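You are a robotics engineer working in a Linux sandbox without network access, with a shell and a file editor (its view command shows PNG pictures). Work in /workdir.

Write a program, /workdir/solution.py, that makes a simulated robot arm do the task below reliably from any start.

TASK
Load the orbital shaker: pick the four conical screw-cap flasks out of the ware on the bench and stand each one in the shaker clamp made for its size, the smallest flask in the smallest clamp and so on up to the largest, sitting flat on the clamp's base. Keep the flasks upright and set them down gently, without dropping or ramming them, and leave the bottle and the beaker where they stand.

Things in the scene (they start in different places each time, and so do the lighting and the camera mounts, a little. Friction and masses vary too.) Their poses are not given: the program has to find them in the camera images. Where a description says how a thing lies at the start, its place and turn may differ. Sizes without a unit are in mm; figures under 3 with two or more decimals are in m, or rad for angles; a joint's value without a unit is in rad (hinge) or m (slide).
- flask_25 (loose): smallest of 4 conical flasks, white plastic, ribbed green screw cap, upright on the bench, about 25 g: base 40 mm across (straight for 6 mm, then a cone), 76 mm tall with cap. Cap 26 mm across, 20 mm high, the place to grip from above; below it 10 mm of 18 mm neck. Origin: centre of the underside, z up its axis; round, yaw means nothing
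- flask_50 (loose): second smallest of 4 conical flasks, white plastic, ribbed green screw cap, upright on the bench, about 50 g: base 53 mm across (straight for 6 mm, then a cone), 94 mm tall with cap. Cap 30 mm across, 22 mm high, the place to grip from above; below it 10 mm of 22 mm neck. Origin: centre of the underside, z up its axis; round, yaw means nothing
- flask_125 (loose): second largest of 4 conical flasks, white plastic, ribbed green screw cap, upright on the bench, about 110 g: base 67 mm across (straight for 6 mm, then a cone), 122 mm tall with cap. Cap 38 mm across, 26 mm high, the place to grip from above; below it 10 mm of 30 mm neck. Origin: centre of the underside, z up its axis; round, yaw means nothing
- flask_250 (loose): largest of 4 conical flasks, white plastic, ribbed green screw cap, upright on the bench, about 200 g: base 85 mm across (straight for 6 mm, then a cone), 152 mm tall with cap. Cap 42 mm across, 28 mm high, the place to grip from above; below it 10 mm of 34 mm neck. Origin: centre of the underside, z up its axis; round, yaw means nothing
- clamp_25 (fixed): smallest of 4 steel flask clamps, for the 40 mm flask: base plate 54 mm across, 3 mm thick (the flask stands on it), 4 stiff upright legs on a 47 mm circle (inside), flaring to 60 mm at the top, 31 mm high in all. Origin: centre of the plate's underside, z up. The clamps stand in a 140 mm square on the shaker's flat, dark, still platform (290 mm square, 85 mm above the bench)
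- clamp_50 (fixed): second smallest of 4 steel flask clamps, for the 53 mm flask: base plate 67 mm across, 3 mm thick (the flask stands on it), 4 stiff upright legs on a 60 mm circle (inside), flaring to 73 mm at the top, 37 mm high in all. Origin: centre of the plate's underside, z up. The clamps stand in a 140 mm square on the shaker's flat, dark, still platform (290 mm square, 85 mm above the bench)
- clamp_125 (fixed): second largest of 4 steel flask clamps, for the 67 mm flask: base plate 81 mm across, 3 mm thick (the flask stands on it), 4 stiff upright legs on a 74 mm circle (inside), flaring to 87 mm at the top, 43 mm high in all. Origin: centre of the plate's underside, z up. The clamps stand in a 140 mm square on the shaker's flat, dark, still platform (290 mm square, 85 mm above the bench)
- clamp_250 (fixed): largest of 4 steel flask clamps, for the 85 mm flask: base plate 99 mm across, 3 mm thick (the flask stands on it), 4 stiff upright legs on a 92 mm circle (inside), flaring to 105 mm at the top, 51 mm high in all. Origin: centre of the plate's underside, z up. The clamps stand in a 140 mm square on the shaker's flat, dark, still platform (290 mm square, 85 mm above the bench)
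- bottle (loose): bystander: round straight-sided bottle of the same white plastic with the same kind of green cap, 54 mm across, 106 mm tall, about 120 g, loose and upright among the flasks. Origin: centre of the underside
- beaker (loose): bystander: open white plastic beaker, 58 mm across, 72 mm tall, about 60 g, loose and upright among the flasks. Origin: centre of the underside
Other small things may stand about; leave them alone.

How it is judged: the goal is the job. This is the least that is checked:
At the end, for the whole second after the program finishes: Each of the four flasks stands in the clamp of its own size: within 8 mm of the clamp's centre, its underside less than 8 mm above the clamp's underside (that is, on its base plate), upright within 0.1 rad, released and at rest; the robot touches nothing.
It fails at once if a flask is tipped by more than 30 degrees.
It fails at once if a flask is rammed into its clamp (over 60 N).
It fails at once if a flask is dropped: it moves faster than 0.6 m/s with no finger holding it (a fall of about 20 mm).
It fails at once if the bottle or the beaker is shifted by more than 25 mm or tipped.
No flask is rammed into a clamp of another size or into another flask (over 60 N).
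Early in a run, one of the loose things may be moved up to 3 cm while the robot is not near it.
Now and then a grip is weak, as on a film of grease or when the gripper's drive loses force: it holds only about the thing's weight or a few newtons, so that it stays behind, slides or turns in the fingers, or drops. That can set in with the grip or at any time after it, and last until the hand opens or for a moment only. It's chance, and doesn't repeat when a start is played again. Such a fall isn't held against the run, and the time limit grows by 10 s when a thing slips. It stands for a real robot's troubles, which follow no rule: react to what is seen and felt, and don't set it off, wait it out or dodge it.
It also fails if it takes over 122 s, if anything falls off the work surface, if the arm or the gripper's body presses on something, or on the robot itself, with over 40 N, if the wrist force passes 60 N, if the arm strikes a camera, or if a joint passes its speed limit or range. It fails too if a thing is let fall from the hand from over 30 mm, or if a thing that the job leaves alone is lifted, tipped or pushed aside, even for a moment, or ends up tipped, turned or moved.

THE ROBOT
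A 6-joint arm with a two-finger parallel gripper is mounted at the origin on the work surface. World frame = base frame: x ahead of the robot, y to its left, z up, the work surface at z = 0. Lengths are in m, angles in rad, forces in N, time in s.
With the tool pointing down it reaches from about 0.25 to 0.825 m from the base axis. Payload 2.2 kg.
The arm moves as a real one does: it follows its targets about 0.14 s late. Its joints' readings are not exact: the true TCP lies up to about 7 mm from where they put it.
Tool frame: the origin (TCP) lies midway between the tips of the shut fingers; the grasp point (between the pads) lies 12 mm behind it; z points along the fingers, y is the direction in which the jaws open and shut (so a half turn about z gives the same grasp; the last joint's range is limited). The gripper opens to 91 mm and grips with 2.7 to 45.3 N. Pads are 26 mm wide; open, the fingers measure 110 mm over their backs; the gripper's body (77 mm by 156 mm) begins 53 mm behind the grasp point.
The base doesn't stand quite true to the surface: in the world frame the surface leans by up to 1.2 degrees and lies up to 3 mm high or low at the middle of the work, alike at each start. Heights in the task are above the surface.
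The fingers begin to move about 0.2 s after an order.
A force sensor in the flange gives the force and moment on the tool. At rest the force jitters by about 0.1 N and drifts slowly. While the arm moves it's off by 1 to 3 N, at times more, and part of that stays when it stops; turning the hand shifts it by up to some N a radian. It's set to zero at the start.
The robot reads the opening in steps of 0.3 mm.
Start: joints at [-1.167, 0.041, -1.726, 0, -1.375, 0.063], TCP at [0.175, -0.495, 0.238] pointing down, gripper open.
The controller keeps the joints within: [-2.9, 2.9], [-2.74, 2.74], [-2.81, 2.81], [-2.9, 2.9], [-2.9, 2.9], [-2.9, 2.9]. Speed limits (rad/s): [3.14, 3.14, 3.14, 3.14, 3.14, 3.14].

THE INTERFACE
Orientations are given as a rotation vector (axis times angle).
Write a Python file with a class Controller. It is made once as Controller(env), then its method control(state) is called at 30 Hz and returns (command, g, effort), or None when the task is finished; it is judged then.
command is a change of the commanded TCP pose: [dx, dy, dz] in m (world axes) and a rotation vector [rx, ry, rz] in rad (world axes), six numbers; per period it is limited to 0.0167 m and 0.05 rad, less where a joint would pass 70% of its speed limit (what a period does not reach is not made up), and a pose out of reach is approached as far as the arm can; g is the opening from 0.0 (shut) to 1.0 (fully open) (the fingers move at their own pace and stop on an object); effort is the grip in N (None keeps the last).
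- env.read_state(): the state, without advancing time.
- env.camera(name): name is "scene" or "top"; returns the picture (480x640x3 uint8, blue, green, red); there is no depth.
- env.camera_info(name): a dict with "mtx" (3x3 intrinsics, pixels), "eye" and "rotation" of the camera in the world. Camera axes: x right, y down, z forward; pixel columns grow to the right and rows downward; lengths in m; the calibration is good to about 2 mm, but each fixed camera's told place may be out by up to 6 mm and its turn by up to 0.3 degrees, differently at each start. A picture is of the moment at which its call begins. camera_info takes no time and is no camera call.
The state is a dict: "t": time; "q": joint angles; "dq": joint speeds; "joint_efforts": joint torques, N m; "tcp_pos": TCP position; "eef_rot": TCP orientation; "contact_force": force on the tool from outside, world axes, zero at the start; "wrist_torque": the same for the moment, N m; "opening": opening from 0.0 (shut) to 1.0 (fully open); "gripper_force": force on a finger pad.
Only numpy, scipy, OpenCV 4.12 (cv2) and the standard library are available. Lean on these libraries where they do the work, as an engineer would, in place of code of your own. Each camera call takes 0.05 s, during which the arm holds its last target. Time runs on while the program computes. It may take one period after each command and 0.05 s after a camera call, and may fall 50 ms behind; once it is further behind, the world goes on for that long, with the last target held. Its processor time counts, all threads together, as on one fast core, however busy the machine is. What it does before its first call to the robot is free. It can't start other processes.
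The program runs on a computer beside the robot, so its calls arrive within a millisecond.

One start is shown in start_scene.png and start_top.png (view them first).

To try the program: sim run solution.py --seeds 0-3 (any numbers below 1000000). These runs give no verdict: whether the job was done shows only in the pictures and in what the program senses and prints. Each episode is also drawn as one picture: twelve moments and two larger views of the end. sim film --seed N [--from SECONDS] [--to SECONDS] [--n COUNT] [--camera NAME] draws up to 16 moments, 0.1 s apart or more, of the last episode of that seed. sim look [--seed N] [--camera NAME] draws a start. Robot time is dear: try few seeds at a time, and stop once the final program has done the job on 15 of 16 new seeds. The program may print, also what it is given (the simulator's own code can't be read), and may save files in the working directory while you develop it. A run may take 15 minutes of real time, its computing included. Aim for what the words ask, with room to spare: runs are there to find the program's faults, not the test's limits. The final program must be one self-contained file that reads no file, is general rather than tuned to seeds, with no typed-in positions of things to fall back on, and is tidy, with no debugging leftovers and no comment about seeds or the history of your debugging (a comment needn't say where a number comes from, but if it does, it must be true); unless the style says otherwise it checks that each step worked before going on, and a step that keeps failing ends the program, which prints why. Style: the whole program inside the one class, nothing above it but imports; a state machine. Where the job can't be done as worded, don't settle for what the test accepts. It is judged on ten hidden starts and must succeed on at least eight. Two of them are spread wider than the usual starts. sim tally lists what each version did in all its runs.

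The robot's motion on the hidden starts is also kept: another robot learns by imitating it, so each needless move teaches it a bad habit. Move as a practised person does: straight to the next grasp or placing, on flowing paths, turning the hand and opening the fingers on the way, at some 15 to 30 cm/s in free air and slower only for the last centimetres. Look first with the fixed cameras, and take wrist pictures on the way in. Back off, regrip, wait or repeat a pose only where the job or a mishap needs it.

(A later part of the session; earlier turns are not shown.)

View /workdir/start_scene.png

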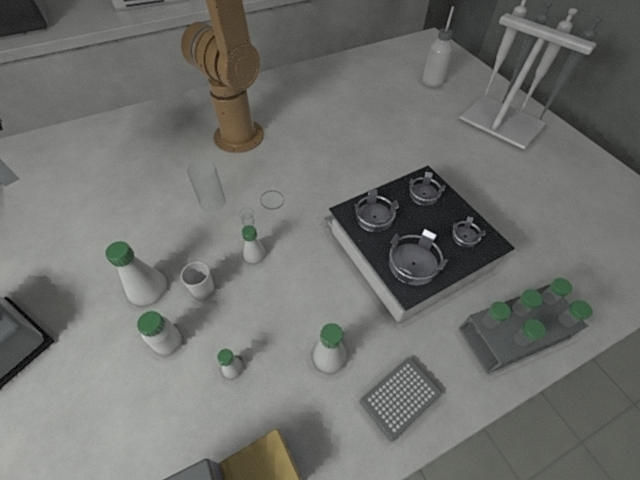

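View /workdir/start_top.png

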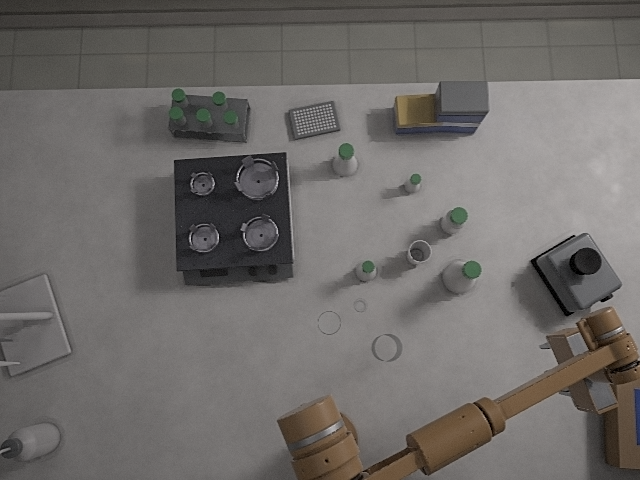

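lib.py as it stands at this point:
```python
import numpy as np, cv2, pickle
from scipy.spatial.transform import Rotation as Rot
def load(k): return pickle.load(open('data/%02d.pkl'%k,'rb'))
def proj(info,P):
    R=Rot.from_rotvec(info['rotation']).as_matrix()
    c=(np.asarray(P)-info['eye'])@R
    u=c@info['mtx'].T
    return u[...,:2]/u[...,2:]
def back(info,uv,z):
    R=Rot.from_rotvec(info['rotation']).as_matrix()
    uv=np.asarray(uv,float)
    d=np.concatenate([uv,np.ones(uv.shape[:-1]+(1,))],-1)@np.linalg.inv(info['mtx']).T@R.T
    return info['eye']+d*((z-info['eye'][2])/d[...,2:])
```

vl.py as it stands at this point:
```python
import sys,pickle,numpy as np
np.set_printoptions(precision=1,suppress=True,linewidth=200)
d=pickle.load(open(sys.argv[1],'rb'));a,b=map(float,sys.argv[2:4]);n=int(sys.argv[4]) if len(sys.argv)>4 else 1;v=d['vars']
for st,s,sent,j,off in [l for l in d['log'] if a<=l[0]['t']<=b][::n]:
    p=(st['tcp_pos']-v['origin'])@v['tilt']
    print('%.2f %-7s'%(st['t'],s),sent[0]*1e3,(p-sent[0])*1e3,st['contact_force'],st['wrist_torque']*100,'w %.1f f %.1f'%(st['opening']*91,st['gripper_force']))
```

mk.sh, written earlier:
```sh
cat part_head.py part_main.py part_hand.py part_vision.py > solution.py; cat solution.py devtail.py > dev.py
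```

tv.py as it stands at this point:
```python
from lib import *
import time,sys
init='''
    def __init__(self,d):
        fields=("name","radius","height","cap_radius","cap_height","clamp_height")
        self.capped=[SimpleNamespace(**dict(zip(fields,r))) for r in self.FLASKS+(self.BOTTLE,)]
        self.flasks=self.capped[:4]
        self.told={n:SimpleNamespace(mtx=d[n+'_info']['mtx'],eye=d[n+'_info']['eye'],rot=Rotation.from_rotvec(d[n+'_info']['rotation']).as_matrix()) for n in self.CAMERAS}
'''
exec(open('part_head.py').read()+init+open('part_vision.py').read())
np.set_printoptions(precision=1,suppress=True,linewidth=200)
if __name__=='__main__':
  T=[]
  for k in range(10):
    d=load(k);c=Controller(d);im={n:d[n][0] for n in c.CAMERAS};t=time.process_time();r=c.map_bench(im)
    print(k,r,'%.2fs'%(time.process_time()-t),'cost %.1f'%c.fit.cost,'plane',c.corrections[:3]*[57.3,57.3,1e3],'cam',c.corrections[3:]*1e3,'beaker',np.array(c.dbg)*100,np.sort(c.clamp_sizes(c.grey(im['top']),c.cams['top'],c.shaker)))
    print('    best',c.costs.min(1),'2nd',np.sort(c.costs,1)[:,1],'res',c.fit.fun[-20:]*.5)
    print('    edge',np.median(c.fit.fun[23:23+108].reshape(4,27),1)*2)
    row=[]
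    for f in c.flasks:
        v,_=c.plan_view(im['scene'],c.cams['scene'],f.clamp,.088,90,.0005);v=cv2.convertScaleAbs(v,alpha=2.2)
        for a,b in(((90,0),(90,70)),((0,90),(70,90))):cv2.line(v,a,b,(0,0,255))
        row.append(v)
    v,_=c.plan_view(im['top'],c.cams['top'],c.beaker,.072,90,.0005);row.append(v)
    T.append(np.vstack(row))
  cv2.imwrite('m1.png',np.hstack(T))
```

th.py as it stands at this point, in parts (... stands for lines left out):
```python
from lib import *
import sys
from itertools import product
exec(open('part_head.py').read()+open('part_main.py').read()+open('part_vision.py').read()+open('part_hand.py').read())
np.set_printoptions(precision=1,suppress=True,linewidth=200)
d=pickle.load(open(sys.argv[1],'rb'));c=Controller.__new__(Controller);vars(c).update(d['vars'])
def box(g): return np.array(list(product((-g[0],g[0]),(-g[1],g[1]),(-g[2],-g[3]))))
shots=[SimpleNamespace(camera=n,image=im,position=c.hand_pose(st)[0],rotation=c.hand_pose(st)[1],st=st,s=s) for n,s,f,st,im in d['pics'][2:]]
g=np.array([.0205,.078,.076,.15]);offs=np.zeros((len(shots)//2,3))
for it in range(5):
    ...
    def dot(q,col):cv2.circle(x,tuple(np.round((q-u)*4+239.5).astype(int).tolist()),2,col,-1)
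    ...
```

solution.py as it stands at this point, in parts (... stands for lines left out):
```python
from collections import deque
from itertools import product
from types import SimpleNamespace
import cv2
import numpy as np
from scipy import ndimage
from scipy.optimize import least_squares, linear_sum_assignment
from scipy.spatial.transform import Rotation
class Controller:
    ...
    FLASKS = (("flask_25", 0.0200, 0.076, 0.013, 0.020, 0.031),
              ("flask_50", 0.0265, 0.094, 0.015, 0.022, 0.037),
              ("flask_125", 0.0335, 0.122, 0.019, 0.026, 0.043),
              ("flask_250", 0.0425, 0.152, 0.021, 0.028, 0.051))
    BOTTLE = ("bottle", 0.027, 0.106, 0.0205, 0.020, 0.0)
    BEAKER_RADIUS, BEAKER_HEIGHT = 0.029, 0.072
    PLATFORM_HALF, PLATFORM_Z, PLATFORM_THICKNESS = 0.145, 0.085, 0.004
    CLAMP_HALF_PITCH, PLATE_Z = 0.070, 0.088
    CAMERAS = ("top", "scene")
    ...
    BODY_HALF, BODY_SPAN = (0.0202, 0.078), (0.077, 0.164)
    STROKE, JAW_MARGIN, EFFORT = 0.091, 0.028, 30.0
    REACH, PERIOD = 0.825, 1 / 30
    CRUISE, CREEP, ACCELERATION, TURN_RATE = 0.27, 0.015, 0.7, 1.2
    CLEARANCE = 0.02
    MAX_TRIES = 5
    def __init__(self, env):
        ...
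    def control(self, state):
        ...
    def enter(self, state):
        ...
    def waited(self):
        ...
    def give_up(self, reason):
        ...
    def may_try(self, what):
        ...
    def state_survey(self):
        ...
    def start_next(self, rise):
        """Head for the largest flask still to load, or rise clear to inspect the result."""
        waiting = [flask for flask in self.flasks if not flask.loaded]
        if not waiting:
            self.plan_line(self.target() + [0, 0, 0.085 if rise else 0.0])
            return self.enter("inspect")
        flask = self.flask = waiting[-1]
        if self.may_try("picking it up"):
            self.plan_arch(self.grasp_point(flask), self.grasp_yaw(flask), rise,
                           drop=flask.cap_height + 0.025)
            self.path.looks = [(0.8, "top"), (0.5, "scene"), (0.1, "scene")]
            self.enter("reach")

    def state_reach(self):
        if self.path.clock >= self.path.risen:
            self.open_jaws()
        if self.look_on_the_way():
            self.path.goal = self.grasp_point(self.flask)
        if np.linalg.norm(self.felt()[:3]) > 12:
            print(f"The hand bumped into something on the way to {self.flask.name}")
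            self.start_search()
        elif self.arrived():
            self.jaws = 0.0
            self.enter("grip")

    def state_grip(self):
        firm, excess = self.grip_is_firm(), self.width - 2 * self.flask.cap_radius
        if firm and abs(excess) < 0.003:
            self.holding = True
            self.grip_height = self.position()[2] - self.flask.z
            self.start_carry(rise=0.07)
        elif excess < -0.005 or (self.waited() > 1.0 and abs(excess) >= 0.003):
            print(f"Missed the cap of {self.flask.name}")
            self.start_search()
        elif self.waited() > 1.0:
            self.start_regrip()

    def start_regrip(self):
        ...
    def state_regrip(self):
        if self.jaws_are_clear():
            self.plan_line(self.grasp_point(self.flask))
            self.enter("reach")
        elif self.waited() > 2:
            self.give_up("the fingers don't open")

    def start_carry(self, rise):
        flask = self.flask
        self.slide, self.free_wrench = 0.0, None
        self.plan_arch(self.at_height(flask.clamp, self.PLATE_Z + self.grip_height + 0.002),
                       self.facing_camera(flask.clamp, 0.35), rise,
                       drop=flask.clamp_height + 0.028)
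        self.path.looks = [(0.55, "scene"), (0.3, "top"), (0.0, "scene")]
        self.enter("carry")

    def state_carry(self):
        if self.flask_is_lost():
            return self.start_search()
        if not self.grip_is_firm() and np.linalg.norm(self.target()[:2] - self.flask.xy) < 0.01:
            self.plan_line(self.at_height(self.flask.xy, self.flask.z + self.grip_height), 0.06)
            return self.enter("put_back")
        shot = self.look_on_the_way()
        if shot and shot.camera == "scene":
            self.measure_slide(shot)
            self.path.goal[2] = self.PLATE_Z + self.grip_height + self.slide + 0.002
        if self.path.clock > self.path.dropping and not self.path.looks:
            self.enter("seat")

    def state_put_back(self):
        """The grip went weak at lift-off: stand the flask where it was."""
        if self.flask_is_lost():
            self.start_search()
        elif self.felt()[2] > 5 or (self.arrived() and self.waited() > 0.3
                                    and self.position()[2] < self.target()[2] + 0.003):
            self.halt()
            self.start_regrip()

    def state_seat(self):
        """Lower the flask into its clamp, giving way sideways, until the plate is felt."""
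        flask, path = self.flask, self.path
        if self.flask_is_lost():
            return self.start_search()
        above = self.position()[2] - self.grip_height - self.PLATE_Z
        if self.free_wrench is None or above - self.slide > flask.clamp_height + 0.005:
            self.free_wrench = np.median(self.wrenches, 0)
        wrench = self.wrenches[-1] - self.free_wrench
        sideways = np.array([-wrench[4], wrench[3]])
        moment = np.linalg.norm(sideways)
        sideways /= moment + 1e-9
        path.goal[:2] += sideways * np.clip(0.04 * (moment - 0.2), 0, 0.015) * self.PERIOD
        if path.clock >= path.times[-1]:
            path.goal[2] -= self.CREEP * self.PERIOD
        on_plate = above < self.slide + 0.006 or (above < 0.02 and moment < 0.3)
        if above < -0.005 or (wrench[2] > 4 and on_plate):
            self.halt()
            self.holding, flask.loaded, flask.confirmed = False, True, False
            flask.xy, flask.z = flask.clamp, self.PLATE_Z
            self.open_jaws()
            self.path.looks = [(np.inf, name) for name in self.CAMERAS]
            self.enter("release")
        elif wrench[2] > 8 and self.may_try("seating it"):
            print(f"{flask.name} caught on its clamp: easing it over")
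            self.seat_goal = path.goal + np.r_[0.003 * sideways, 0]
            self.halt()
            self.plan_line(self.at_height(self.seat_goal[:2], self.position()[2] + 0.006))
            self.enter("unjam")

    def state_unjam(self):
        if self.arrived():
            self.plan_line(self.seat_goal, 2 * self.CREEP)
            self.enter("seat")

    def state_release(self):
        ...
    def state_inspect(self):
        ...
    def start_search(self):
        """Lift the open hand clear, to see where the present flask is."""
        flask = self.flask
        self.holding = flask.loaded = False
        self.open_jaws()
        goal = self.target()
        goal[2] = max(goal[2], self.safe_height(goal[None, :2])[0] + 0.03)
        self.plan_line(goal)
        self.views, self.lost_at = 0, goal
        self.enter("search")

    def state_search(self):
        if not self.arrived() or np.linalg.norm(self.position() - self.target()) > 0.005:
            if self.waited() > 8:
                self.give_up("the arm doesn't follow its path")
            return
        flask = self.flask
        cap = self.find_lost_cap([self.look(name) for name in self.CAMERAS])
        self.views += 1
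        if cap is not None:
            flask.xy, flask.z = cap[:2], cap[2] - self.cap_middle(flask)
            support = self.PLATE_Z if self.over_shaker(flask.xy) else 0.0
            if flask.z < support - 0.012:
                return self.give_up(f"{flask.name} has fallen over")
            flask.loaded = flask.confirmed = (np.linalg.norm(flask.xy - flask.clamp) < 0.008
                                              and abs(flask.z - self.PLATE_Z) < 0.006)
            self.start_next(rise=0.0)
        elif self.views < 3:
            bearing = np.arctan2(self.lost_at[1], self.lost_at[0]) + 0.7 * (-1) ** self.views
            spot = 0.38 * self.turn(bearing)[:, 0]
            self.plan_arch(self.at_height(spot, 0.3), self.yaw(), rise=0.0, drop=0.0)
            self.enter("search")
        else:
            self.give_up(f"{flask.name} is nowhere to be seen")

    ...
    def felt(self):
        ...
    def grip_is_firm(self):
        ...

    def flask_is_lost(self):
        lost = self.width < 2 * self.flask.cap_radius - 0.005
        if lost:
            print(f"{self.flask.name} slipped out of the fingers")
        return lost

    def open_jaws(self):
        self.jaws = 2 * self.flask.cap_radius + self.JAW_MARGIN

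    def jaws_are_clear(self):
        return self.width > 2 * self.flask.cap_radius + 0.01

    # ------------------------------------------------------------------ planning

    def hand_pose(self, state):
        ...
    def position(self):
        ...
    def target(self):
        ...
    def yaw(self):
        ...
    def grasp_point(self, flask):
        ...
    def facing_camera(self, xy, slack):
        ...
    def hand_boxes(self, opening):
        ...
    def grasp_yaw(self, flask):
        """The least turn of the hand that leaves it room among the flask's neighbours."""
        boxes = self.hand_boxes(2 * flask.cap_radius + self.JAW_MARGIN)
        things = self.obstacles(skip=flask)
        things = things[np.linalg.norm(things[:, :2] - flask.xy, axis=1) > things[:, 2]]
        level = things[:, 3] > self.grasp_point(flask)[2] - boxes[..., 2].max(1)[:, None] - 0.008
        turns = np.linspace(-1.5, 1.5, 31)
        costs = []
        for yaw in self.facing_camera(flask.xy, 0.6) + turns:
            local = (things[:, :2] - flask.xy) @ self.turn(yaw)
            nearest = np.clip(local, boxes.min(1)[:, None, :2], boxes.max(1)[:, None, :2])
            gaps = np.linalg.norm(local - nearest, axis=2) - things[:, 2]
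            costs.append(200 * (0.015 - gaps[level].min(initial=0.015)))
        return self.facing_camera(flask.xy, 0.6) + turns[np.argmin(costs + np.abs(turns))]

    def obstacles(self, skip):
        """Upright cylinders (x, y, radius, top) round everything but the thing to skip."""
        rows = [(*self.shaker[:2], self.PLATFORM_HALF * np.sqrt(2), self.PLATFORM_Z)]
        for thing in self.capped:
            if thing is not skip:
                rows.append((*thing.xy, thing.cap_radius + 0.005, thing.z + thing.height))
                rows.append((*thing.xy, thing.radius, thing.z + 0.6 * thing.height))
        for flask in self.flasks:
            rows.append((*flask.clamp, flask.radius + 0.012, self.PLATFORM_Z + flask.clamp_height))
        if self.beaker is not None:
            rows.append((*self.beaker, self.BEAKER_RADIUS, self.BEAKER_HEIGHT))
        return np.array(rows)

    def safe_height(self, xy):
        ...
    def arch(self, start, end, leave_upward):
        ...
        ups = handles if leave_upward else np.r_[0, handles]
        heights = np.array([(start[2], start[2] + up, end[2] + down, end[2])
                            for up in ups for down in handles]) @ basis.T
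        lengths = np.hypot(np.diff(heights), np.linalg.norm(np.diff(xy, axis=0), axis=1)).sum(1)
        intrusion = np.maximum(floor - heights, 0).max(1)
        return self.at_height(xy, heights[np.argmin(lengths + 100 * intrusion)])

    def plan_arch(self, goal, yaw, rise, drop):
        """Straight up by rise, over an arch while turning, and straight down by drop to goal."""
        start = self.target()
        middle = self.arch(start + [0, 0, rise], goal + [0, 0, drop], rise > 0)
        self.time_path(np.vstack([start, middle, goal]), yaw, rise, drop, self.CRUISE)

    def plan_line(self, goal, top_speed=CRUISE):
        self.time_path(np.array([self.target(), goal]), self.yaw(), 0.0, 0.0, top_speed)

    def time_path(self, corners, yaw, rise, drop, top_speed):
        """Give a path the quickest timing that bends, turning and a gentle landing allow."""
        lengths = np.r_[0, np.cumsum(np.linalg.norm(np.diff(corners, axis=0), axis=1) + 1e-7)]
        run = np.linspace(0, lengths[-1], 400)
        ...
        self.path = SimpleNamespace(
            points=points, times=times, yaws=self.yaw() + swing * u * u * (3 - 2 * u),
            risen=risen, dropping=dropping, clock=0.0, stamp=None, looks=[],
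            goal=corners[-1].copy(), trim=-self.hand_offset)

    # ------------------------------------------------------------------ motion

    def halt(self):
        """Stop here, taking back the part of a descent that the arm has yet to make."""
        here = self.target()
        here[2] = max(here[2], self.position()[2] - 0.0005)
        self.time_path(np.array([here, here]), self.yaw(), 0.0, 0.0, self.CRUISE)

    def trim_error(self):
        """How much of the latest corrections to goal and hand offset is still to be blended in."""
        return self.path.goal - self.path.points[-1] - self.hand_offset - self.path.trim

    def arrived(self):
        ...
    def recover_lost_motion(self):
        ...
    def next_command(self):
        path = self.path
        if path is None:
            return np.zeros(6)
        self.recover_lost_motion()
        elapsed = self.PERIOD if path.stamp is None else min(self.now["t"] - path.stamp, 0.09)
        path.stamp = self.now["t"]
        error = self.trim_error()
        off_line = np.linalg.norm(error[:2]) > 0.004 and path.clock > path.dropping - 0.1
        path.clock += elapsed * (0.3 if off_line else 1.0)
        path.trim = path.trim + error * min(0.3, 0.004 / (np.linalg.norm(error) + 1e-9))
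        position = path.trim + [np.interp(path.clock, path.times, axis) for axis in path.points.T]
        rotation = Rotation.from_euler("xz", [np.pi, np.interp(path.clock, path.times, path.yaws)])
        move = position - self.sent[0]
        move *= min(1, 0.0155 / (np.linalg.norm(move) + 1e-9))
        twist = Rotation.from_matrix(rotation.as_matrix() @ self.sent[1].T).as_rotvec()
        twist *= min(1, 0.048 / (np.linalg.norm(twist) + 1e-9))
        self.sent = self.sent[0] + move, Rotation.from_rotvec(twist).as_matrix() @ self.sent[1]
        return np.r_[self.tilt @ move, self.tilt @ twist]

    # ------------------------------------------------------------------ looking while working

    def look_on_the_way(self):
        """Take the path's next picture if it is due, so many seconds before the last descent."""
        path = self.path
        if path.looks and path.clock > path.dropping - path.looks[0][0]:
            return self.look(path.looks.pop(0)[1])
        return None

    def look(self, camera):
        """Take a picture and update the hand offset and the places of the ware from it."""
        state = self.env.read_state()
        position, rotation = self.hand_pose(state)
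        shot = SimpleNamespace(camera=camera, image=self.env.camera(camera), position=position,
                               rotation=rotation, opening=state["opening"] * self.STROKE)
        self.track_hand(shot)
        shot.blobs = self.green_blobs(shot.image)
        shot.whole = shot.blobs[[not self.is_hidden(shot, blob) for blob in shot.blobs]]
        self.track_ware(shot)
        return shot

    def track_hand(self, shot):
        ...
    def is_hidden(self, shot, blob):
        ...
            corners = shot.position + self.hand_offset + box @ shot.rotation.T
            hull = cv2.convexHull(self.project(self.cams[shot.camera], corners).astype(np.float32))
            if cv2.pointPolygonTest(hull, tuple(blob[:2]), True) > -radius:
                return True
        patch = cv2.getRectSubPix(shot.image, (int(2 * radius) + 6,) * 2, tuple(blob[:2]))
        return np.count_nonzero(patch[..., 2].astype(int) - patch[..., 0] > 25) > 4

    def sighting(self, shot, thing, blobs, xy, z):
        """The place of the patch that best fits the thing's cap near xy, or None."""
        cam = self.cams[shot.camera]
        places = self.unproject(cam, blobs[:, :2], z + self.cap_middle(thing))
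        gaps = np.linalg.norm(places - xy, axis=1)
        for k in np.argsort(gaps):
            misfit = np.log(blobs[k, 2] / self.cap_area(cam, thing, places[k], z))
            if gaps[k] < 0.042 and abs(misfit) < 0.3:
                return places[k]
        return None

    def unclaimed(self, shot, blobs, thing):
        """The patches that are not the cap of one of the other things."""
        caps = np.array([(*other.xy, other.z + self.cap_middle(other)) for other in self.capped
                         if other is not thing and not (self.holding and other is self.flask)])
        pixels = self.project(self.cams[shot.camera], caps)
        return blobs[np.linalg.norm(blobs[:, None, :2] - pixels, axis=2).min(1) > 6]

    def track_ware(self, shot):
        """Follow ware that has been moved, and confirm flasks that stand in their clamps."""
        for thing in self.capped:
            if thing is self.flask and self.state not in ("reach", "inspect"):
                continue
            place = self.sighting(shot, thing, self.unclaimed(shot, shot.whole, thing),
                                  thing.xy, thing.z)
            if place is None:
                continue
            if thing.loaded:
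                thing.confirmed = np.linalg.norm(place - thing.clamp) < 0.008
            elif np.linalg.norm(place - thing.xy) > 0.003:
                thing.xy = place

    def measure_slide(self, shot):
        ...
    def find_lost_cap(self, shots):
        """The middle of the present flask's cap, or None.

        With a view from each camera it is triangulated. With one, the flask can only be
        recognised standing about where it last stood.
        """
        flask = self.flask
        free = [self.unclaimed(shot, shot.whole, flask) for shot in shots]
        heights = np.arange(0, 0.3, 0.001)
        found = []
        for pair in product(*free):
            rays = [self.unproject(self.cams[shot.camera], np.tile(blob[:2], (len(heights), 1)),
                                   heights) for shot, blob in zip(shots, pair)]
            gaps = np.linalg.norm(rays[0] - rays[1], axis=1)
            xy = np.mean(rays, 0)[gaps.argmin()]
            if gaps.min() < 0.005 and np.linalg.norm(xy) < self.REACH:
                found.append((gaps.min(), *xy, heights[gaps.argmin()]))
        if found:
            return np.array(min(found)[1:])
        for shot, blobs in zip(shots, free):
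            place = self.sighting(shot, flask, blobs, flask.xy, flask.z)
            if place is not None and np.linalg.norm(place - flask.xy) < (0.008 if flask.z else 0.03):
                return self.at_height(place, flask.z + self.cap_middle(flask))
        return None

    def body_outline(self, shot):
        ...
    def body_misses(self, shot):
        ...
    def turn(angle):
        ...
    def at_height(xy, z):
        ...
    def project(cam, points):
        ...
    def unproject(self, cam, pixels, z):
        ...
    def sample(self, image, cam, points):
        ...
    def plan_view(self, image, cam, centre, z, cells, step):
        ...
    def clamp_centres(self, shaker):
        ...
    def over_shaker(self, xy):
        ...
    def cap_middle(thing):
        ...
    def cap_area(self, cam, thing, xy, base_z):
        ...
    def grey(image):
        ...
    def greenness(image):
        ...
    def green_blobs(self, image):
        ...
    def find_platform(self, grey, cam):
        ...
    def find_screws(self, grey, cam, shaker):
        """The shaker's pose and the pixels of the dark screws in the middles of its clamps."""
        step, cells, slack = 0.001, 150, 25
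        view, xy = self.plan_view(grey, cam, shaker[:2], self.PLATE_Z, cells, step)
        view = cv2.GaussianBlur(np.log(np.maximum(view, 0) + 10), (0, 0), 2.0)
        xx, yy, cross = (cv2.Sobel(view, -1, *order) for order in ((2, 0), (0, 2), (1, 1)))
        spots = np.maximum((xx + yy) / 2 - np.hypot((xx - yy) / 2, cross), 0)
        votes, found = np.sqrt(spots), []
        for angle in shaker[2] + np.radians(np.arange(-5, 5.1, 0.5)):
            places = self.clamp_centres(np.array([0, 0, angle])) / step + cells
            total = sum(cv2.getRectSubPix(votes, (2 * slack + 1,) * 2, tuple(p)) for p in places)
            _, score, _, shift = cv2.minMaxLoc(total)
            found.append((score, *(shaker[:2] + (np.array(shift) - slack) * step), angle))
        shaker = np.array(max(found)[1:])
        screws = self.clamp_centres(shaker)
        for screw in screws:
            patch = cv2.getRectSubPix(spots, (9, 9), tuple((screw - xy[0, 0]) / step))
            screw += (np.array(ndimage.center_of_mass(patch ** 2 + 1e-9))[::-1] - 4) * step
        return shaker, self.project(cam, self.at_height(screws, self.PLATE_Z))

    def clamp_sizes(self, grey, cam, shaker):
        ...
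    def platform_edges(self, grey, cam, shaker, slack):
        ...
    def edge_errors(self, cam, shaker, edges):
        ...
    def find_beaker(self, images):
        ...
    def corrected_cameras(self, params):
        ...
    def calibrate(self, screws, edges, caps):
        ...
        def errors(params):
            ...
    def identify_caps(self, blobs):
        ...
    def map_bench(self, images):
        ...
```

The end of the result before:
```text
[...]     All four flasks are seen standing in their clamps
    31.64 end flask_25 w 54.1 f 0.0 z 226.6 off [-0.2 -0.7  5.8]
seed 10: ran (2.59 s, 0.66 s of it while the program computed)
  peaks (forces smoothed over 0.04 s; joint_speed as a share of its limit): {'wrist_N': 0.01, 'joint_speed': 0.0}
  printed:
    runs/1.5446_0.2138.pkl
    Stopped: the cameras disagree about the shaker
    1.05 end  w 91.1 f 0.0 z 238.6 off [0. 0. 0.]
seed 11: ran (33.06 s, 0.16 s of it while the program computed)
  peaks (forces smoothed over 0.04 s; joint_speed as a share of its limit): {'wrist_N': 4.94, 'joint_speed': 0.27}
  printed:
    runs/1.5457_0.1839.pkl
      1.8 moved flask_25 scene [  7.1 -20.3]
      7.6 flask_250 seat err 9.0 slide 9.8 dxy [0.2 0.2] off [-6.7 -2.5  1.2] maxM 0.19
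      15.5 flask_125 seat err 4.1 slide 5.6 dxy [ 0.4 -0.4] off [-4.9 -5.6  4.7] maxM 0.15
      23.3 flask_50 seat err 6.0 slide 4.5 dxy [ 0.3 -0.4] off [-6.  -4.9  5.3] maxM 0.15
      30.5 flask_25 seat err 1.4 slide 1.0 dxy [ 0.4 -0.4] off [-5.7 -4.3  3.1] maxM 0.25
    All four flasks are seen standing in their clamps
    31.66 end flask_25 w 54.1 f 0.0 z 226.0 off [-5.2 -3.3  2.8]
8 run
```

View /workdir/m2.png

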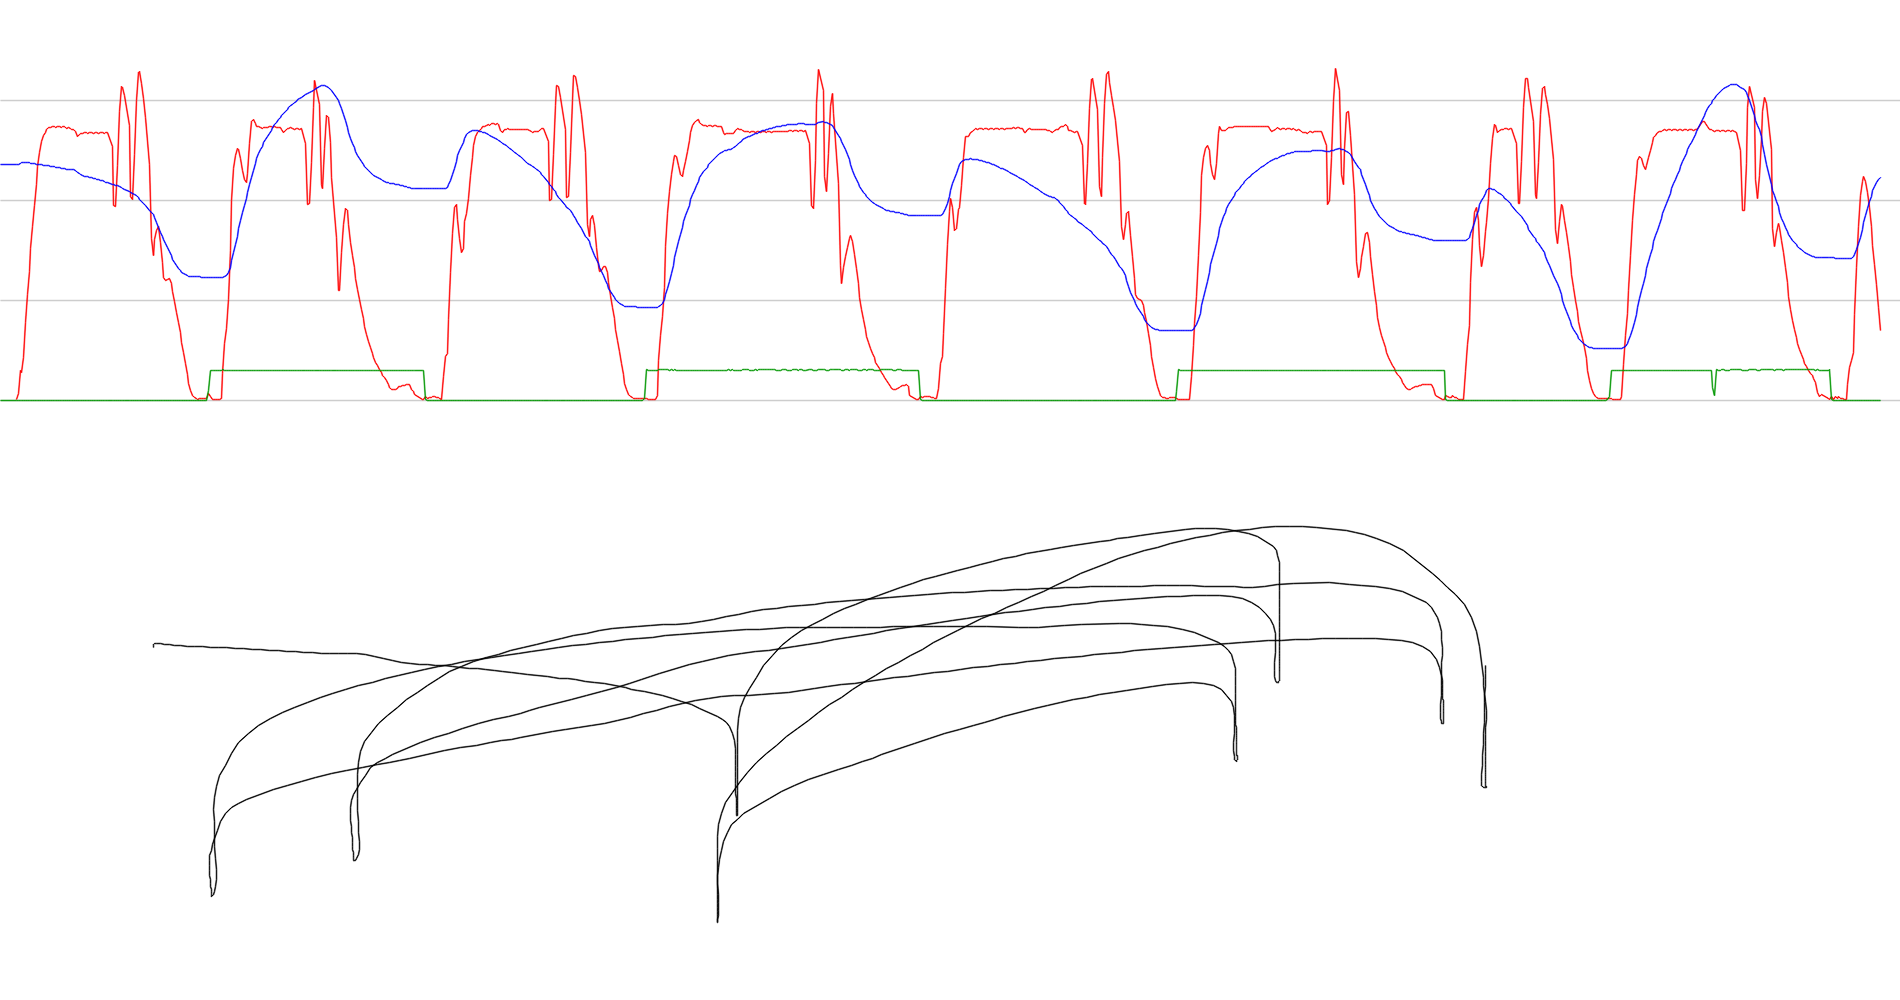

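```bash
cd /workdir; cat > v4.py <<'E'
from lib import *
exec(open('solution.py').read())
np.set_printoptions(precision=1,suppress=True,linewidth=200)
d=pickle.load(open('runs/1.5185_0.1754.pkl','rb'));c=Controller.__new__(Controller);vars(c).update(d['vars'])
f=c.flasks[3];print(f.home*1e3);T=[]
for n,s,_,st,im in d['pics'][1:7]:
    p,R=c.hand_pose(st);u=c.project(c.cams[n],np.r_[f.home,.14]);B=c.green_blobs(im);b=B[np.linalg.norm(B[:,:2]-u,axis=1).argmin()]
    xy=c.unproject(c.cams[n],b[:2],.138)
    print(n,'%.2f'%st['t'],p*1e3,xy*1e3,b[2]/c.cap_area(c.cams[n],f,xy,0),c.is_hidden(SimpleNamespace(camera=n,image=im,position=p,rotation=R,opening=st['opening']*.091),b))
    T.append(cv2.resize(cv2.getRectSubPix(im,(160,160),tuple(u)),None,fx=2,fy=2))
d=pickle.load(open('runs/1.5446_0.2138.pkl','rb'));c=Controller.__new__(Controller);vars(c).update(d['vars'])
print(c.shaker*1e3,c.corrections*1e3)
a,b=d['pics'][0][4].copy(),d['pics'][1][4].copy()
sh=c.find_platform(c.grey(a),c.told['top']);print(sh*1e3);sh,sc=c.find_screws(c.grey(a),c.told['top'],sh);print(sh*1e3)
e=c.platform_edges(c.grey(b),c.told['scene'],sh,.025)
for q in e[0].reshape(-1,2):cv2.circle(b,tuple(q.astype(int).tolist()),1,(0,0,255),-1)
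for q in sc:cv2.circle(a,tuple(q.astype(int).tolist()),2,(0,0,255),-1)
cv2.imwrite('m1.png',np.vstack([np.hstack(T),cv2.resize(np.hstack([a,b]),None,fx=1.5,fy=1.5)]))
E
python v4.py; python vl.py runs/1.5185_0.1754.pkl 2.4 3.3
```

View /workdir/m1.png

```text
[ 581.3 -163.4]
scene 0.05 [ 177.8 -499.   228.8] [ 580.6 -163.4] 0.9164579478621601 False
top 1.66 [ 408.  -302.3  216.7] [ 582.4 -163.5] 0.9265043289786634 False
scene 1.94 [ 464.5 -257.   211.4] [ 580.6 -163.4] 0.9173126249414675 False
scene 2.36 [ 552.6 -186.3  191.9] [ 580.7 -163.4] 0.9140085044353113 True
top 3.51 [ 584.5 -165.8  195.4] [ 653.1 -108.7] 0.18357458136283822 True
scene 3.56 [ 584.5 -165.7  196.9] [ 603.  -154.6] 0.9254492973271699 True
[ 459.2  210.4 -139.7] [-4.4 -5.4 -1.4 -0.5  1.   1.7  0.3  0.2  0.5  0.5 -1.  -0.3  0.1 -0.2 -0.2]
[ 470.   185.  -157.1]
[471.  191.  -69.8]
2.44 reach   [ 584.2 -165.1  166.7] [-18.4 -10.2  19.6] [0.3 2.6 0.7] [ 9.5 -5.8  0.6] w 70.1 f 0.0
2.48 reach   [ 584.3 -165.1  161.1] [-14.8  -7.4  23.4] [-0.4  1.4  0.7] [7.5 0.3 1.2] w 70.1 f 0.0
2.51 reach   [ 584.3 -165.   156. ] [-11.3  -5.4  26.4] [-0.3  1.   0.8] [6.5 3.  0.9] w 70.1 f 0.0
2.54 reach   [ 584.4 -165.   151.4] [-7.8 -3.8 27.8] [-0.1  1.3  1.3] [ 6.3 -2.8  0.7] w 70.1 f 0.0
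2.58 reach   [ 584.4 -164.9  147.2] [-5.1 -2.5 27.5] [-1.8  0.5  1.1] [6.4 1.3 1.2] w 70.1 f 0.0
2.61 reach   [ 584.4 -164.9  143.4] [-2.8 -1.8 26.7] [-0.6  1.   0.8] [6.9 0.2 0.8] w 70.1 f 0.0
2.64 reach   [ 584.4 -164.9  140. ] [-0.5 -1.5 26. ] [-0.3  1.  -0.3] [6.2 0.3 1. ] w 70.1 f 0.0
2.67 reach   [ 584.4 -164.9  136.9] [ 1.4 -1.5 25.2] [-0.8  0.6  1.4] [ 4.7 -3.2  1.5] w 70.1 f 0.0
2.71 reach   [ 584.4 -164.9  134.1] [ 2.3 -1.5 23.7] [0.5 0.1 0.6] [ 4.1 -2.4  1.2] w 70.1 f 0.0
2.74 reach   [ 584.4 -164.9  131.6] [ 2.5 -1.5 21.8] [ 1.4  0.7 -0.3] [ 4.3 -0.6  1. ] w 70.1 f 0.0
2.77 search  [ 584.4 -164.9  132. ] [ 2.8 -1.5 18. ] [-7.7  5.4 30.6] [148.4  21.4  23.9] w 70.1 f 16.3
2.81 search  [ 584.4 -164.9  133.1] [ 4.  -1.5 16.7] [-8.6  5.7 48.1] [202.5   0.1  37.3] w 70.1 f 24.2
2.84 search  [ 584.4 -164.9  135.1] [ 5.2 -1.6 14.8] [-9.5  6.  49.1] [213.6   7.5  39.1] w 70.1 f 24.7
2.88 search  [ 584.4 -164.9  137.8] [ 6.5 -1.7 12.2] [-10.    6.5  50.6] [221.7   4.   41.2] w 70.1 f 25.4
2.91 search  [ 584.4 -164.9  141.3] [ 7.2 -1.7  8.7] [-10.1   6.7  51.3] [225.1  -0.2  40.6] w 70.1 f 25.7
2.94 search  [ 584.4 -164.9  145.6] [ 7.3 -1.6  4.5] [-10.2   6.4  51.5] [220.9   2.8  40.2] w 70.1 f 25.8
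2.98 search  [ 584.4 -164.9  150.6] [ 7.4 -1.5 -0.6] [-10.2   6.3  51.3] [218.3   2.1  39.3] w 70.1 f 25.7
3.01 search  [ 584.4 -164.9  156.4] [ 7.3 -1.5 -6.4] [-9.1  5.4 45.6] [193.9   4.3  35.1] w 70.1 f 22.9
3.04 search  [ 584.4 -164.9  163.1] [  6.9  -1.5 -12.9] [-6.   4.1 33.4] [138.9  -1.   26. ] w 70.1 f 16.6
3.08 search  [ 584.4 -164.9  170.1] [  5.3  -1.2 -19.8] [-3.6  1.8 18.3] [72.7  9.2 13.9] w 70.1 f 9.7
3.11 search  [ 584.4 -164.9  176.3] [  3.2  -0.8 -26. ] [-1.3 -0.9  6.3] [6.8 3.9 1.2] w 70.1 f 3.4
3.14 search  [ 584.4 -164.9  181.9] [  1.1  -0.5 -30.9] [ 0.1  0.4 -1.3] [2.7 2.1 0.8] w 70.1 f 0.0
3.17 search  [ 584.4 -164.9  186.6] [ -1.   -0.1 -33.7] [-0.3  0.  -1.2] [3.5 5.1 0.8] w 70.1 f 0.0
3.21 search  [ 584.4 -164.9  190.5] [ -2.2   0.1 -34.1] [-0.4 -0.1 -1.5] [4.9 4.5 0.5] w 70.1 f 0.0
3.24 search  [ 584.4 -164.9  193.7] [ -2.5   0.  -32.4] [-0.8 -0.2 -1. ] [3.2 3.5 0.7] w 70.1 f 0.0
3.27 search  [ 584.4 -164.9  196.1] [ -2.3  -0.1 -29.3] [ 0.1 -0.4 -0.7] [5.5 0.2 0.9] w 70.1 f 0.0
```

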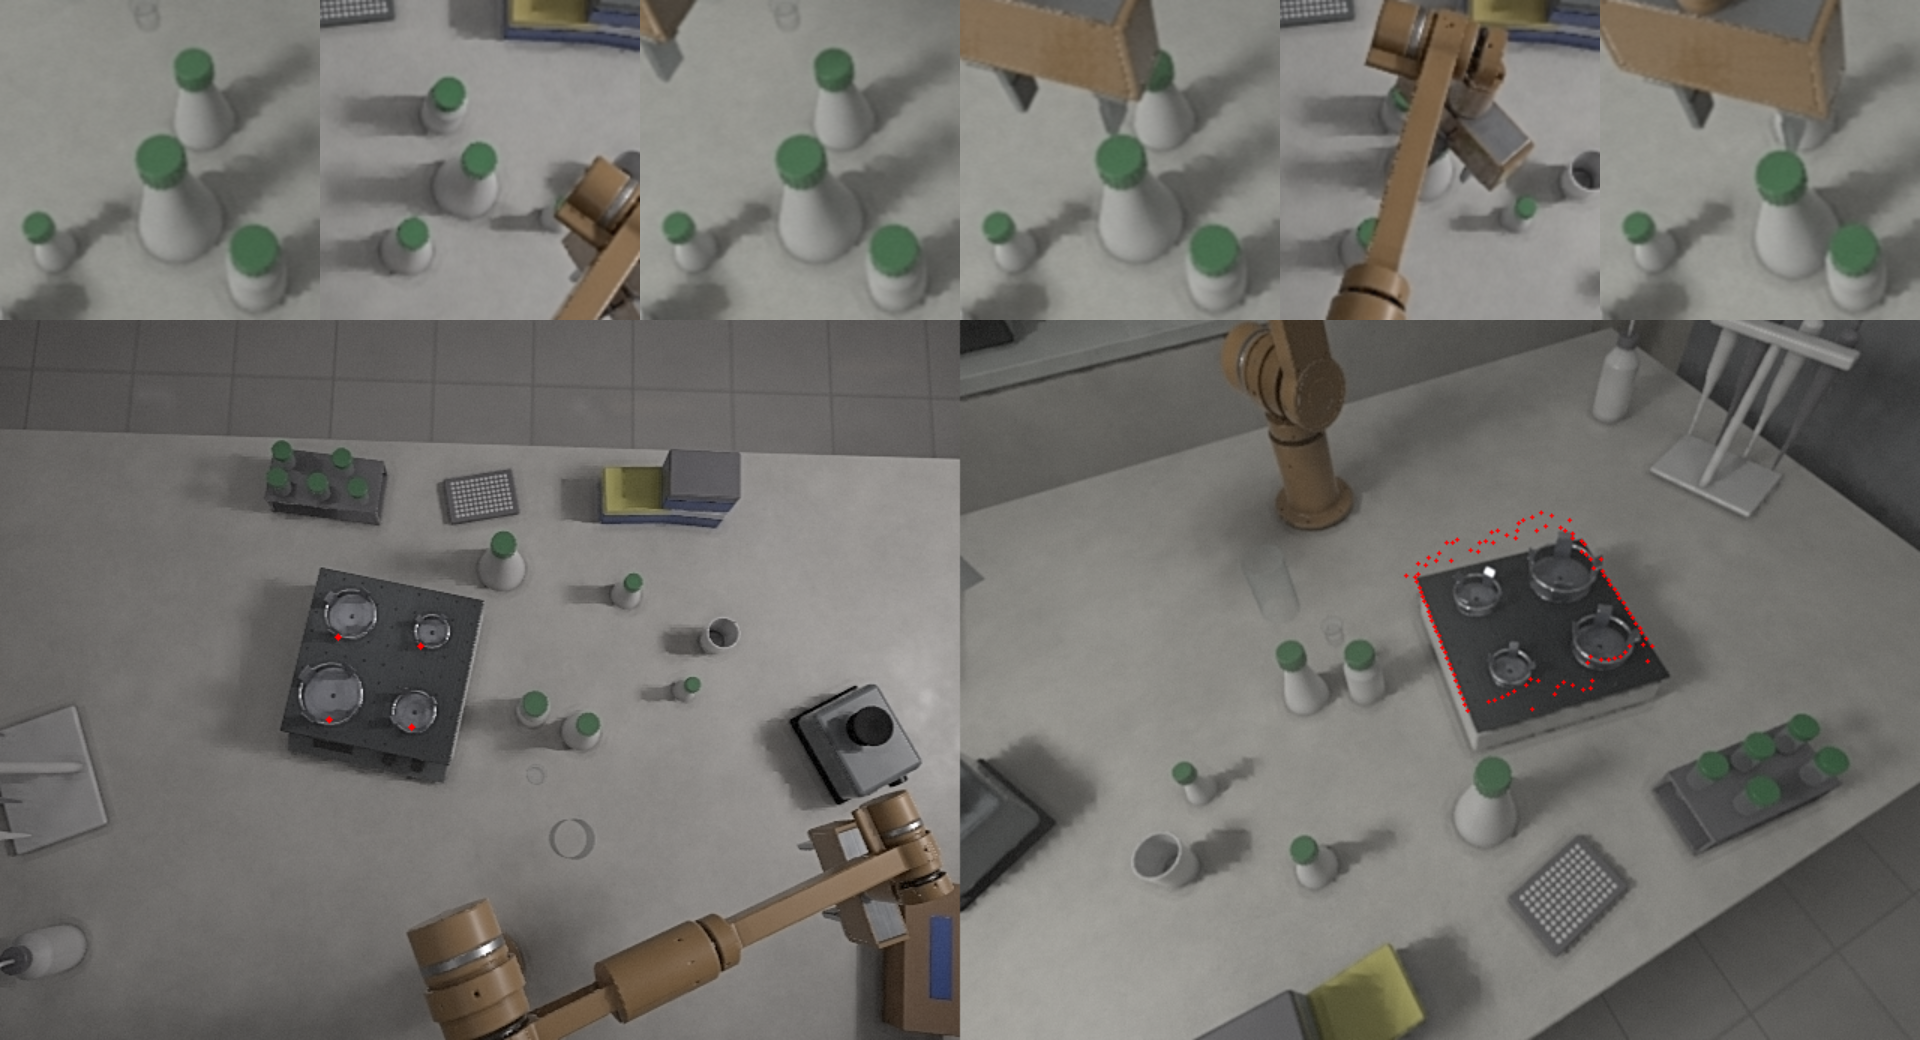

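```bash
cd /workdir; python - <<'E'
def sub(fn,pairs):
    s=open(fn).read()
    for a,b in pairs:
        assert s.count(a)==1,(a,s.count(a)); s=s.replace(a,b)
    open(fn,'w').write(s)
sub('part_vision.py',[('0.001, 150, 25','0.001, 190, 70'),('np.arange(-5, 5.1, 0.5)','np.arange(-8, 8.1, 0.5)')])
sub('part_main.py',[
('''            self.plan_arch(self.grasp_point(flask), self.grasp_yaw(flask), rise,
                           drop=flask.cap_height + 0.025)
            self.path.looks = [(0.8, "top"), (0.5, "scene"), (0.1, "scene")]
            self.enter("reach")
''','''            self.plan_arch(self.target(), self.grasp_point(flask), self.grasp_yaw(flask), rise,
                           drop=flask.cap_height + 0.025)
            self.path.looks = [(0.8, "top"), (0.4, "scene"), (-0.1, "scene")]
            self.enter("reach")
'''),
('''        if self.path.clock >= self.path.risen:
            self.open_jaws()
        if self.look_on_the_way():
            self.path.goal = self.grasp_point(self.flask)
        if np.linalg.norm(self.felt()[:3]) > 12:
            print(f"The hand bumped into something on the way to {self.flask.name}")
            self.start_search()
''','''        flask, path = self.flask, self.path
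        if path.clock >= path.risen:
            self.open_jaws()
        if self.look_on_the_way():
            goal = self.grasp_point(flask)
            if path.clock > path.dropping and np.linalg.norm(goal - path.goal) > 0.006:
                self.plan_arch(self.stop_point(), goal, self.yaw(), 0.0, flask.cap_height + 0.015)
            else:
                path.goal = goal
        if np.linalg.norm(self.felt()[:3]) > 12:
            print(f"The hand bumped into something on the way to {flask.name}")
            self.start_search()
'''),
('''        self.plan_arch(self.at_height(flask.clamp, self.PLATE_Z + self.grip_height + 0.002),
                       self.facing_camera(flask.clamp, 0.35), rise,
                       drop=flask.clamp_height + 0.028)
        self.path.looks = [(0.55, "scene"), (0.3, "top"), (0.0, "scene")]
''','''        seat = self.at_height(flask.clamp, self.PLATE_Z + self.grip_height + 0.002)
        self.plan_arch(self.target(), seat, self.facing_camera(flask.clamp, 0.35), rise=0.07,
                       drop=flask.clamp_height + 0.028)
        self.path.looks = [(0.35, "top"), (0.05, "scene")]
'''),
('def start_carry(self, rise)','def start_carry(self)'),('self.start_carry(rise=0.07)','self.start_carry()'),
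('''            self.plan_line(self.target() + [0, 0, 0.085 if rise else 0.0])''','''            self.plan_line(self.target(), self.target() + [0, 0, 0.085 if rise else 0.0])'''),
('''            self.plan_line(self.grasp_point(self.flask))''','''            self.plan_line(self.target(), self.grasp_point(self.flask))'''),
('''            self.plan_line(self.at_height(self.flask.xy, self.flask.z + self.grip_height), 0.06)
''','''            back = self.at_height(self.flask.xy, self.flask.z + self.grip_height)
            self.plan_line(self.position(), back, 0.06)
'''),
('''            self.halt()
            self.plan_line(self.at_height(self.seat_goal[:2], self.position()[2] + 0.006))
''','''            clear = self.at_height(self.seat_goal[:2], self.position()[2] + 0.006)
            self.plan_line(self.stop_point(), clear)
'''),
('self.plan_line(self.seat_goal, 2','self.plan_line(self.target(), self.seat_goal, 2'),
('''        goal = self.target()
        goal[2] = max(goal[2], self.safe_height(goal[None, :2])[0] + 0.03)
        self.plan_line(goal)
''','''        start = self.stop_point() + [0, 0, 0.003]
        goal = self.at_height(start[:2], max(start[2], self.safe_height(start[None, :2])[0] + 0.04))
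        self.plan_line(start, goal)
'''),
('self.plan_arch(self.at_height(spot, 0.3), self.yaw(), rise=0.0, drop=0.0)','self.plan_arch(self.target(), self.at_height(spot, 0.3), self.yaw(), 0.0, 0.0)'),
('''    def open_jaws(self):
        self.jaws = 2 * self.flask.cap_radius + self.JAW_MARGIN
''','''    def open_width(self):
        """The hand starts wide open, and stays so until its first grip."""
        if self.jaws == self.STROKE:
            return self.STROKE
        return 2 * self.flask.cap_radius + self.JAW_MARGIN

    def open_jaws(self):
        self.jaws = self.open_width()
'''),
('self.hand_boxes(2 * flask.cap_radius + self.JAW_MARGIN)','self.hand_boxes(self.open_width())'),
('''        things = things[np.linalg.norm(things[:, :2] - flask.xy, axis=1) > things[:, 2]]
''','''        things = things[np.linalg.norm(things[:, :2] - flask.xy, axis=1) > 0.01]
'''),
('''        turns = np.linspace(-1.5, 1.5, 31)
        costs = []
        for yaw in self.facing_camera(flask.xy, 0.6) + turns:''','''        wanted, turns = self.facing_camera(flask.xy, 0.35), np.linspace(-1.5, 1.5, 31)
        costs = []
        for yaw in wanted + turns:'''),
('return self.facing_camera(flask.xy, 0.6) + turns[','return wanted + turns['),
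('''        rows = [(*self.shaker[:2], self.PLATFORM_HALF * np.sqrt(2), self.PLATFORM_Z)]
''','''        ticks = np.linspace(-1, 1, 8) * (self.PLATFORM_HALF - 0.018)
        rows = [(*self.shaker[:2] + self.turn(self.shaker[2]) @ cell, 0.026, self.PLATFORM_Z)
                for cell in product(ticks, ticks)]
'''),
('''    def plan_arch(self, goal, yaw, rise, drop):''','''    def plan_arch(self, start, goal, yaw, rise, drop):'''),
('''        start = self.target()
        middle''','''        middle'''),
('''    def plan_line(self, goal, top_speed=CRUISE):
        self.time_path(np.array([self.target(), goal])''','''    def plan_line(self, start, goal, top_speed=CRUISE):
        self.time_path(np.array([start, goal])'''),
('''    def halt(self):
        """Stop here, taking back the part of a descent that the arm has yet to make."""
        here = self.target()
        here[2] = max(here[2], self.position()[2] - 0.0005)
        self.time_path(np.array([here, here]), self.yaw(), 0.0, 0.0, self.CRUISE)
''','''    def stop_point(self):
        """The present target, less the part of a descent that the arm has yet to make."""
        point = self.target()
        point[2] = max(point[2], self.position()[2] - 0.0005)
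        return point

    def halt(self):
        self.plan_line(self.stop_point(), self.stop_point())
'''),
('''        position = path.trim + [np.interp(path.clock, path.times, axis) for axis in path.points.T]
        rotation = Rotation.from_euler("xz", [np.pi, np.interp(path.clock, path.times, path.yaws)])
''','''        # A picture holds the target for 0.05 s: lead by half of that, so that the arm flows on.
        clock = path.clock + 0.025 * self.look_is_due()
        position = path.trim + [np.interp(clock, path.times, axis) for axis in path.points.T]
        rotation = Rotation.from_euler("xz", [np.pi, np.interp(clock, path.times, path.yaws)])
'''),
('''    def look_on_the_way(self):
        """Take the path's next picture if it is due, so many seconds before the last descent."""
        path = self.path
        if path.looks and path.clock > path.dropping - path.looks[0][0]:
            return self.look(path.looks.pop(0)[1])
        return None
''','''    def look_is_due(self):
        """A path's looks are (seconds before its last descent, camera)."""
        path = self.path
        return bool(path.looks) and path.clock > path.dropping - path.looks[0][0]

    def look_on_the_way(self):
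        return self.look(self.path.looks.pop(0)[1]) if self.look_is_due() else None
'''),
('''            place = self.sighting(shot, thing, self.unclaimed(shot, shot.whole, thing),
                                  thing.xy, thing.z)
            if place is None:
                continue
            if thing.loaded:
                thing.confirmed = np.linalg.norm(place - thing.clamp) < 0.008
            elif np.linalg.norm(place - thing.xy) > 0.003:
                thing.xy = place
''','''            place, doubt = self.sighting(shot, thing)
            if place is None:
                continue
            if thing.loaded:
                in_clamp = np.linalg.norm(place - thing.clamp) < 0.008
                if in_clamp or doubt < 0.005:
                    thing.confirmed = in_clamp
            elif np.linalg.norm(place - thing.xy) > doubt:
                thing.xy = place
'''),
('''    def sighting(self, shot, thing, blobs, xy, z):
        """The place of the patch that best fits the thing's cap near xy, or None."""
        cam = self.cams[shot.camera]
        places = self.unproject(cam, blobs[:, :2], z + self.cap_middle(thing))
        gaps = np.linalg.norm(places - xy, axis=1)
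        for k in np.argsort(gaps):
            misfit = np.log(blobs[k, 2] / self.cap_area(cam, thing, places[k], z))
            if gaps[k] < 0.042 and abs(misfit) < 0.3:
                return places[k]
        return None
''','''    def sighting(self, shot, thing):
        """Where the thing is seen standing near its last place, or None, and the doubt in that."""
        cam, blobs = self.cams[shot.camera], self.unclaimed(shot, thing)
        places = self.unproject(cam, blobs[:, :2], thing.z + self.cap_middle(thing))
        gaps = np.linalg.norm(places - thing.xy, axis=1)
        for k in np.argsort(gaps):
            share = blobs[k, 2] / self.cap_area(cam, thing, places[k], thing.z)
            if gaps[k] < 0.042 and 0.7 < share < 1.3:
                return places[k], 0.007 if share < 0.8 or self.is_hidden(shot, blobs[k]) else 0.003
        return None, None
'''),
('def unclaimed(self, shot, blobs, thing)','def unclaimed(self, shot, thing)'),
('return blobs[np.linalg.norm(blobs[:, None, :2]','return shot.blobs[np.linalg.norm(shot.blobs[:, None, :2]'),
('''        shot.whole = shot.blobs[[not self.is_hidden(shot, blob) for blob in shot.blobs]]
''',''),
('''        free = [self.unclaimed(shot, shot.whole, flask) for shot in shots]
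''','''        free = [[blob for blob in self.unclaimed(shot, flask) if not self.is_hidden(shot, blob)]
                for shot in shots]
'''),
('''        for shot, blobs in zip(shots, free):
            place = self.sighting(shot, flask, blobs, flask.xy, flask.z)
''','''        for shot in shots:
            place = self.sighting(shot, flask)[0]
'''),
])
E
sh mk.sh; cat > scan.py <<'E'
import glob,pickle,numpy as np,sys,os
for fn in sorted(glob.glob('runs/*'),key=os.path.getmtime)[-int(sys.argv[1]):]:
    d=pickle.load(open(fn,'rb'));L=[l for l in d['log'] if l[1] in('carry','seat','put_back')]
    w=[(round(l[0]['t'],2),l[1],round(l[0]['gripper_force'],1)) for l in L if l[0]['gripper_force']<20]
    if w:print(fn,len(w),w[:3],w[-1])
E
python scan.py 12
cat > tv2.py <<'E'
from lib import *
import glob,time
exec(open('solution.py').read())
np.set_printoptions(precision=1,suppress=True,linewidth=200)
class Env:
    def camera_info(s,n): t=d['vars']['told'][n]; return dict(mtx=t.mtx,eye=t.eye,rotation=Rot.from_matrix(t.rot).as_rotvec())
for fn in sorted(glob.glob('runs/*')):
    d=pickle.load(open(fn,'rb'));c=Controller(Env());t=time.process_time();r=c.map_bench({p[0]:p[4] for p in d['pics'][:2]})
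    C=c.costs;i,j=linear_sum_assignment(C);b=C[i,j].sum();m=[]
    for k in range(5):
        D=C.copy();D[k,j[k]]=1e3;m.append(D[linear_sum_assignment(D)].sum()-b)
    print(fn,r,'%.2f'%(time.process_time()-t),'cost %.0f'%c.fit.cost,'id %.1f margin %.1f'%(b,min(m)),np.array(c.dbg)*100,np.sort(c.clamp_sizes(c.grey(d['pics'][0][4]),c.cams['top'],c.shaker)),c.shaker*1e3)
E
python tv2.py
```

```text
runs/1.5425_0.1873.pkl 2 [(31.96, 'carry', 12.6), (31.99, 'carry', 4.0)] (31.99, 'carry', 4.0)
runs/1.5185_0.1754.pkl 1 [(5.03, 'carry', 15.2)] (5.03, 'carry', 15.2)
runs/1.5457_0.1839.pkl 1 [(4.44, 'carry', 17.8)] (4.44, 'carry', 17.8)
runs/1.5142_0.1948.pkl None 0.17 cost 8 id 2.6 margin 13.9 [58.7 32. ] [ 610.9 1007.1 1470.8 2072.6] [ 567.   142.9 -244.2]
runs/1.5185_0.1754.pkl None 0.16 cost 13 id 1.7 margin 16.1 [80.8 38.3] [ 606.6  972.6 1403.1 1853.9] [ 458.4  324.3 -137. ]
runs/1.5254_0.1880.pkl None 0.15 cost 12 id 2.0 margin 18.2 [71.4 36.4] [ 697.3 1020.6 1534.7 2177.1] [ 511.4  349.1 -109.2]
runs/1.5283_0.2149.pkl None 0.15 cost 7 id 3.1 margin 18.4 [70.2 35.3] [ 662.6  968.8 1536.  2102.4] [554.3 287.1 -61.9]
runs/1.5323_0.2075.pkl None 0.16 cost 12 id 1.8 margin 23.0 [67.3 30.5] [ 654.4 1004.5 1443.4 2096.2] [499.7 166.5 141.5]
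runs/1.5356_0.1761.pkl None 0.15 cost 15 id 2.9 margin 15.9 [70.9 33.3] [ 606.2  938.9 1496.7 2129.5] [426.4 289.6 223.5]
runs/1.5368_0.1787.pkl None 0.14 cost 13 id 8.5 margin 20.3 [73.5 35.5] [ 643.3 1000.4 1407.1 1922.7] [ 524.5  210.5 -210.1]
runs/1.5398_0.1874.pkl None 0.16 cost 12 id 1.9 margin 19.7 [81.1 34.6] [ 753.4  958.4 1487.1 2028. ] [584.6 217.4 137.1]
runs/1.5415_0.2014.pkl None 0.16 cost 9 id 1.4 margin 24.2 [77.1 27.9] [ 654.9  937.5 1324.7 1851.5] [548.4 229.2  43.2]
runs/1.5425_0.1873.pkl None 0.16 cost 14 id 6.3 margin 17.6 [79.3 32. ] [ 640.8  964.3 1418.6 2013.1] [ 536.   307.9 -207.1]
runs/1.5446_0.2138.pkl None 0.15 cost 12 id 2.3 margin 21.2 [77.4 31.7] [ 545.1  829.4 1294.5 1655.2] [ 508.   180.1 -176.6]
runs/1.5457_0.1839.pkl None 0.14 cost 8 id 1.9 margin 16.0 [77.7 31.2] [ 651.2 1007.9 1432.3 1959.8] [ 578.3  206.1 -234.3]
```

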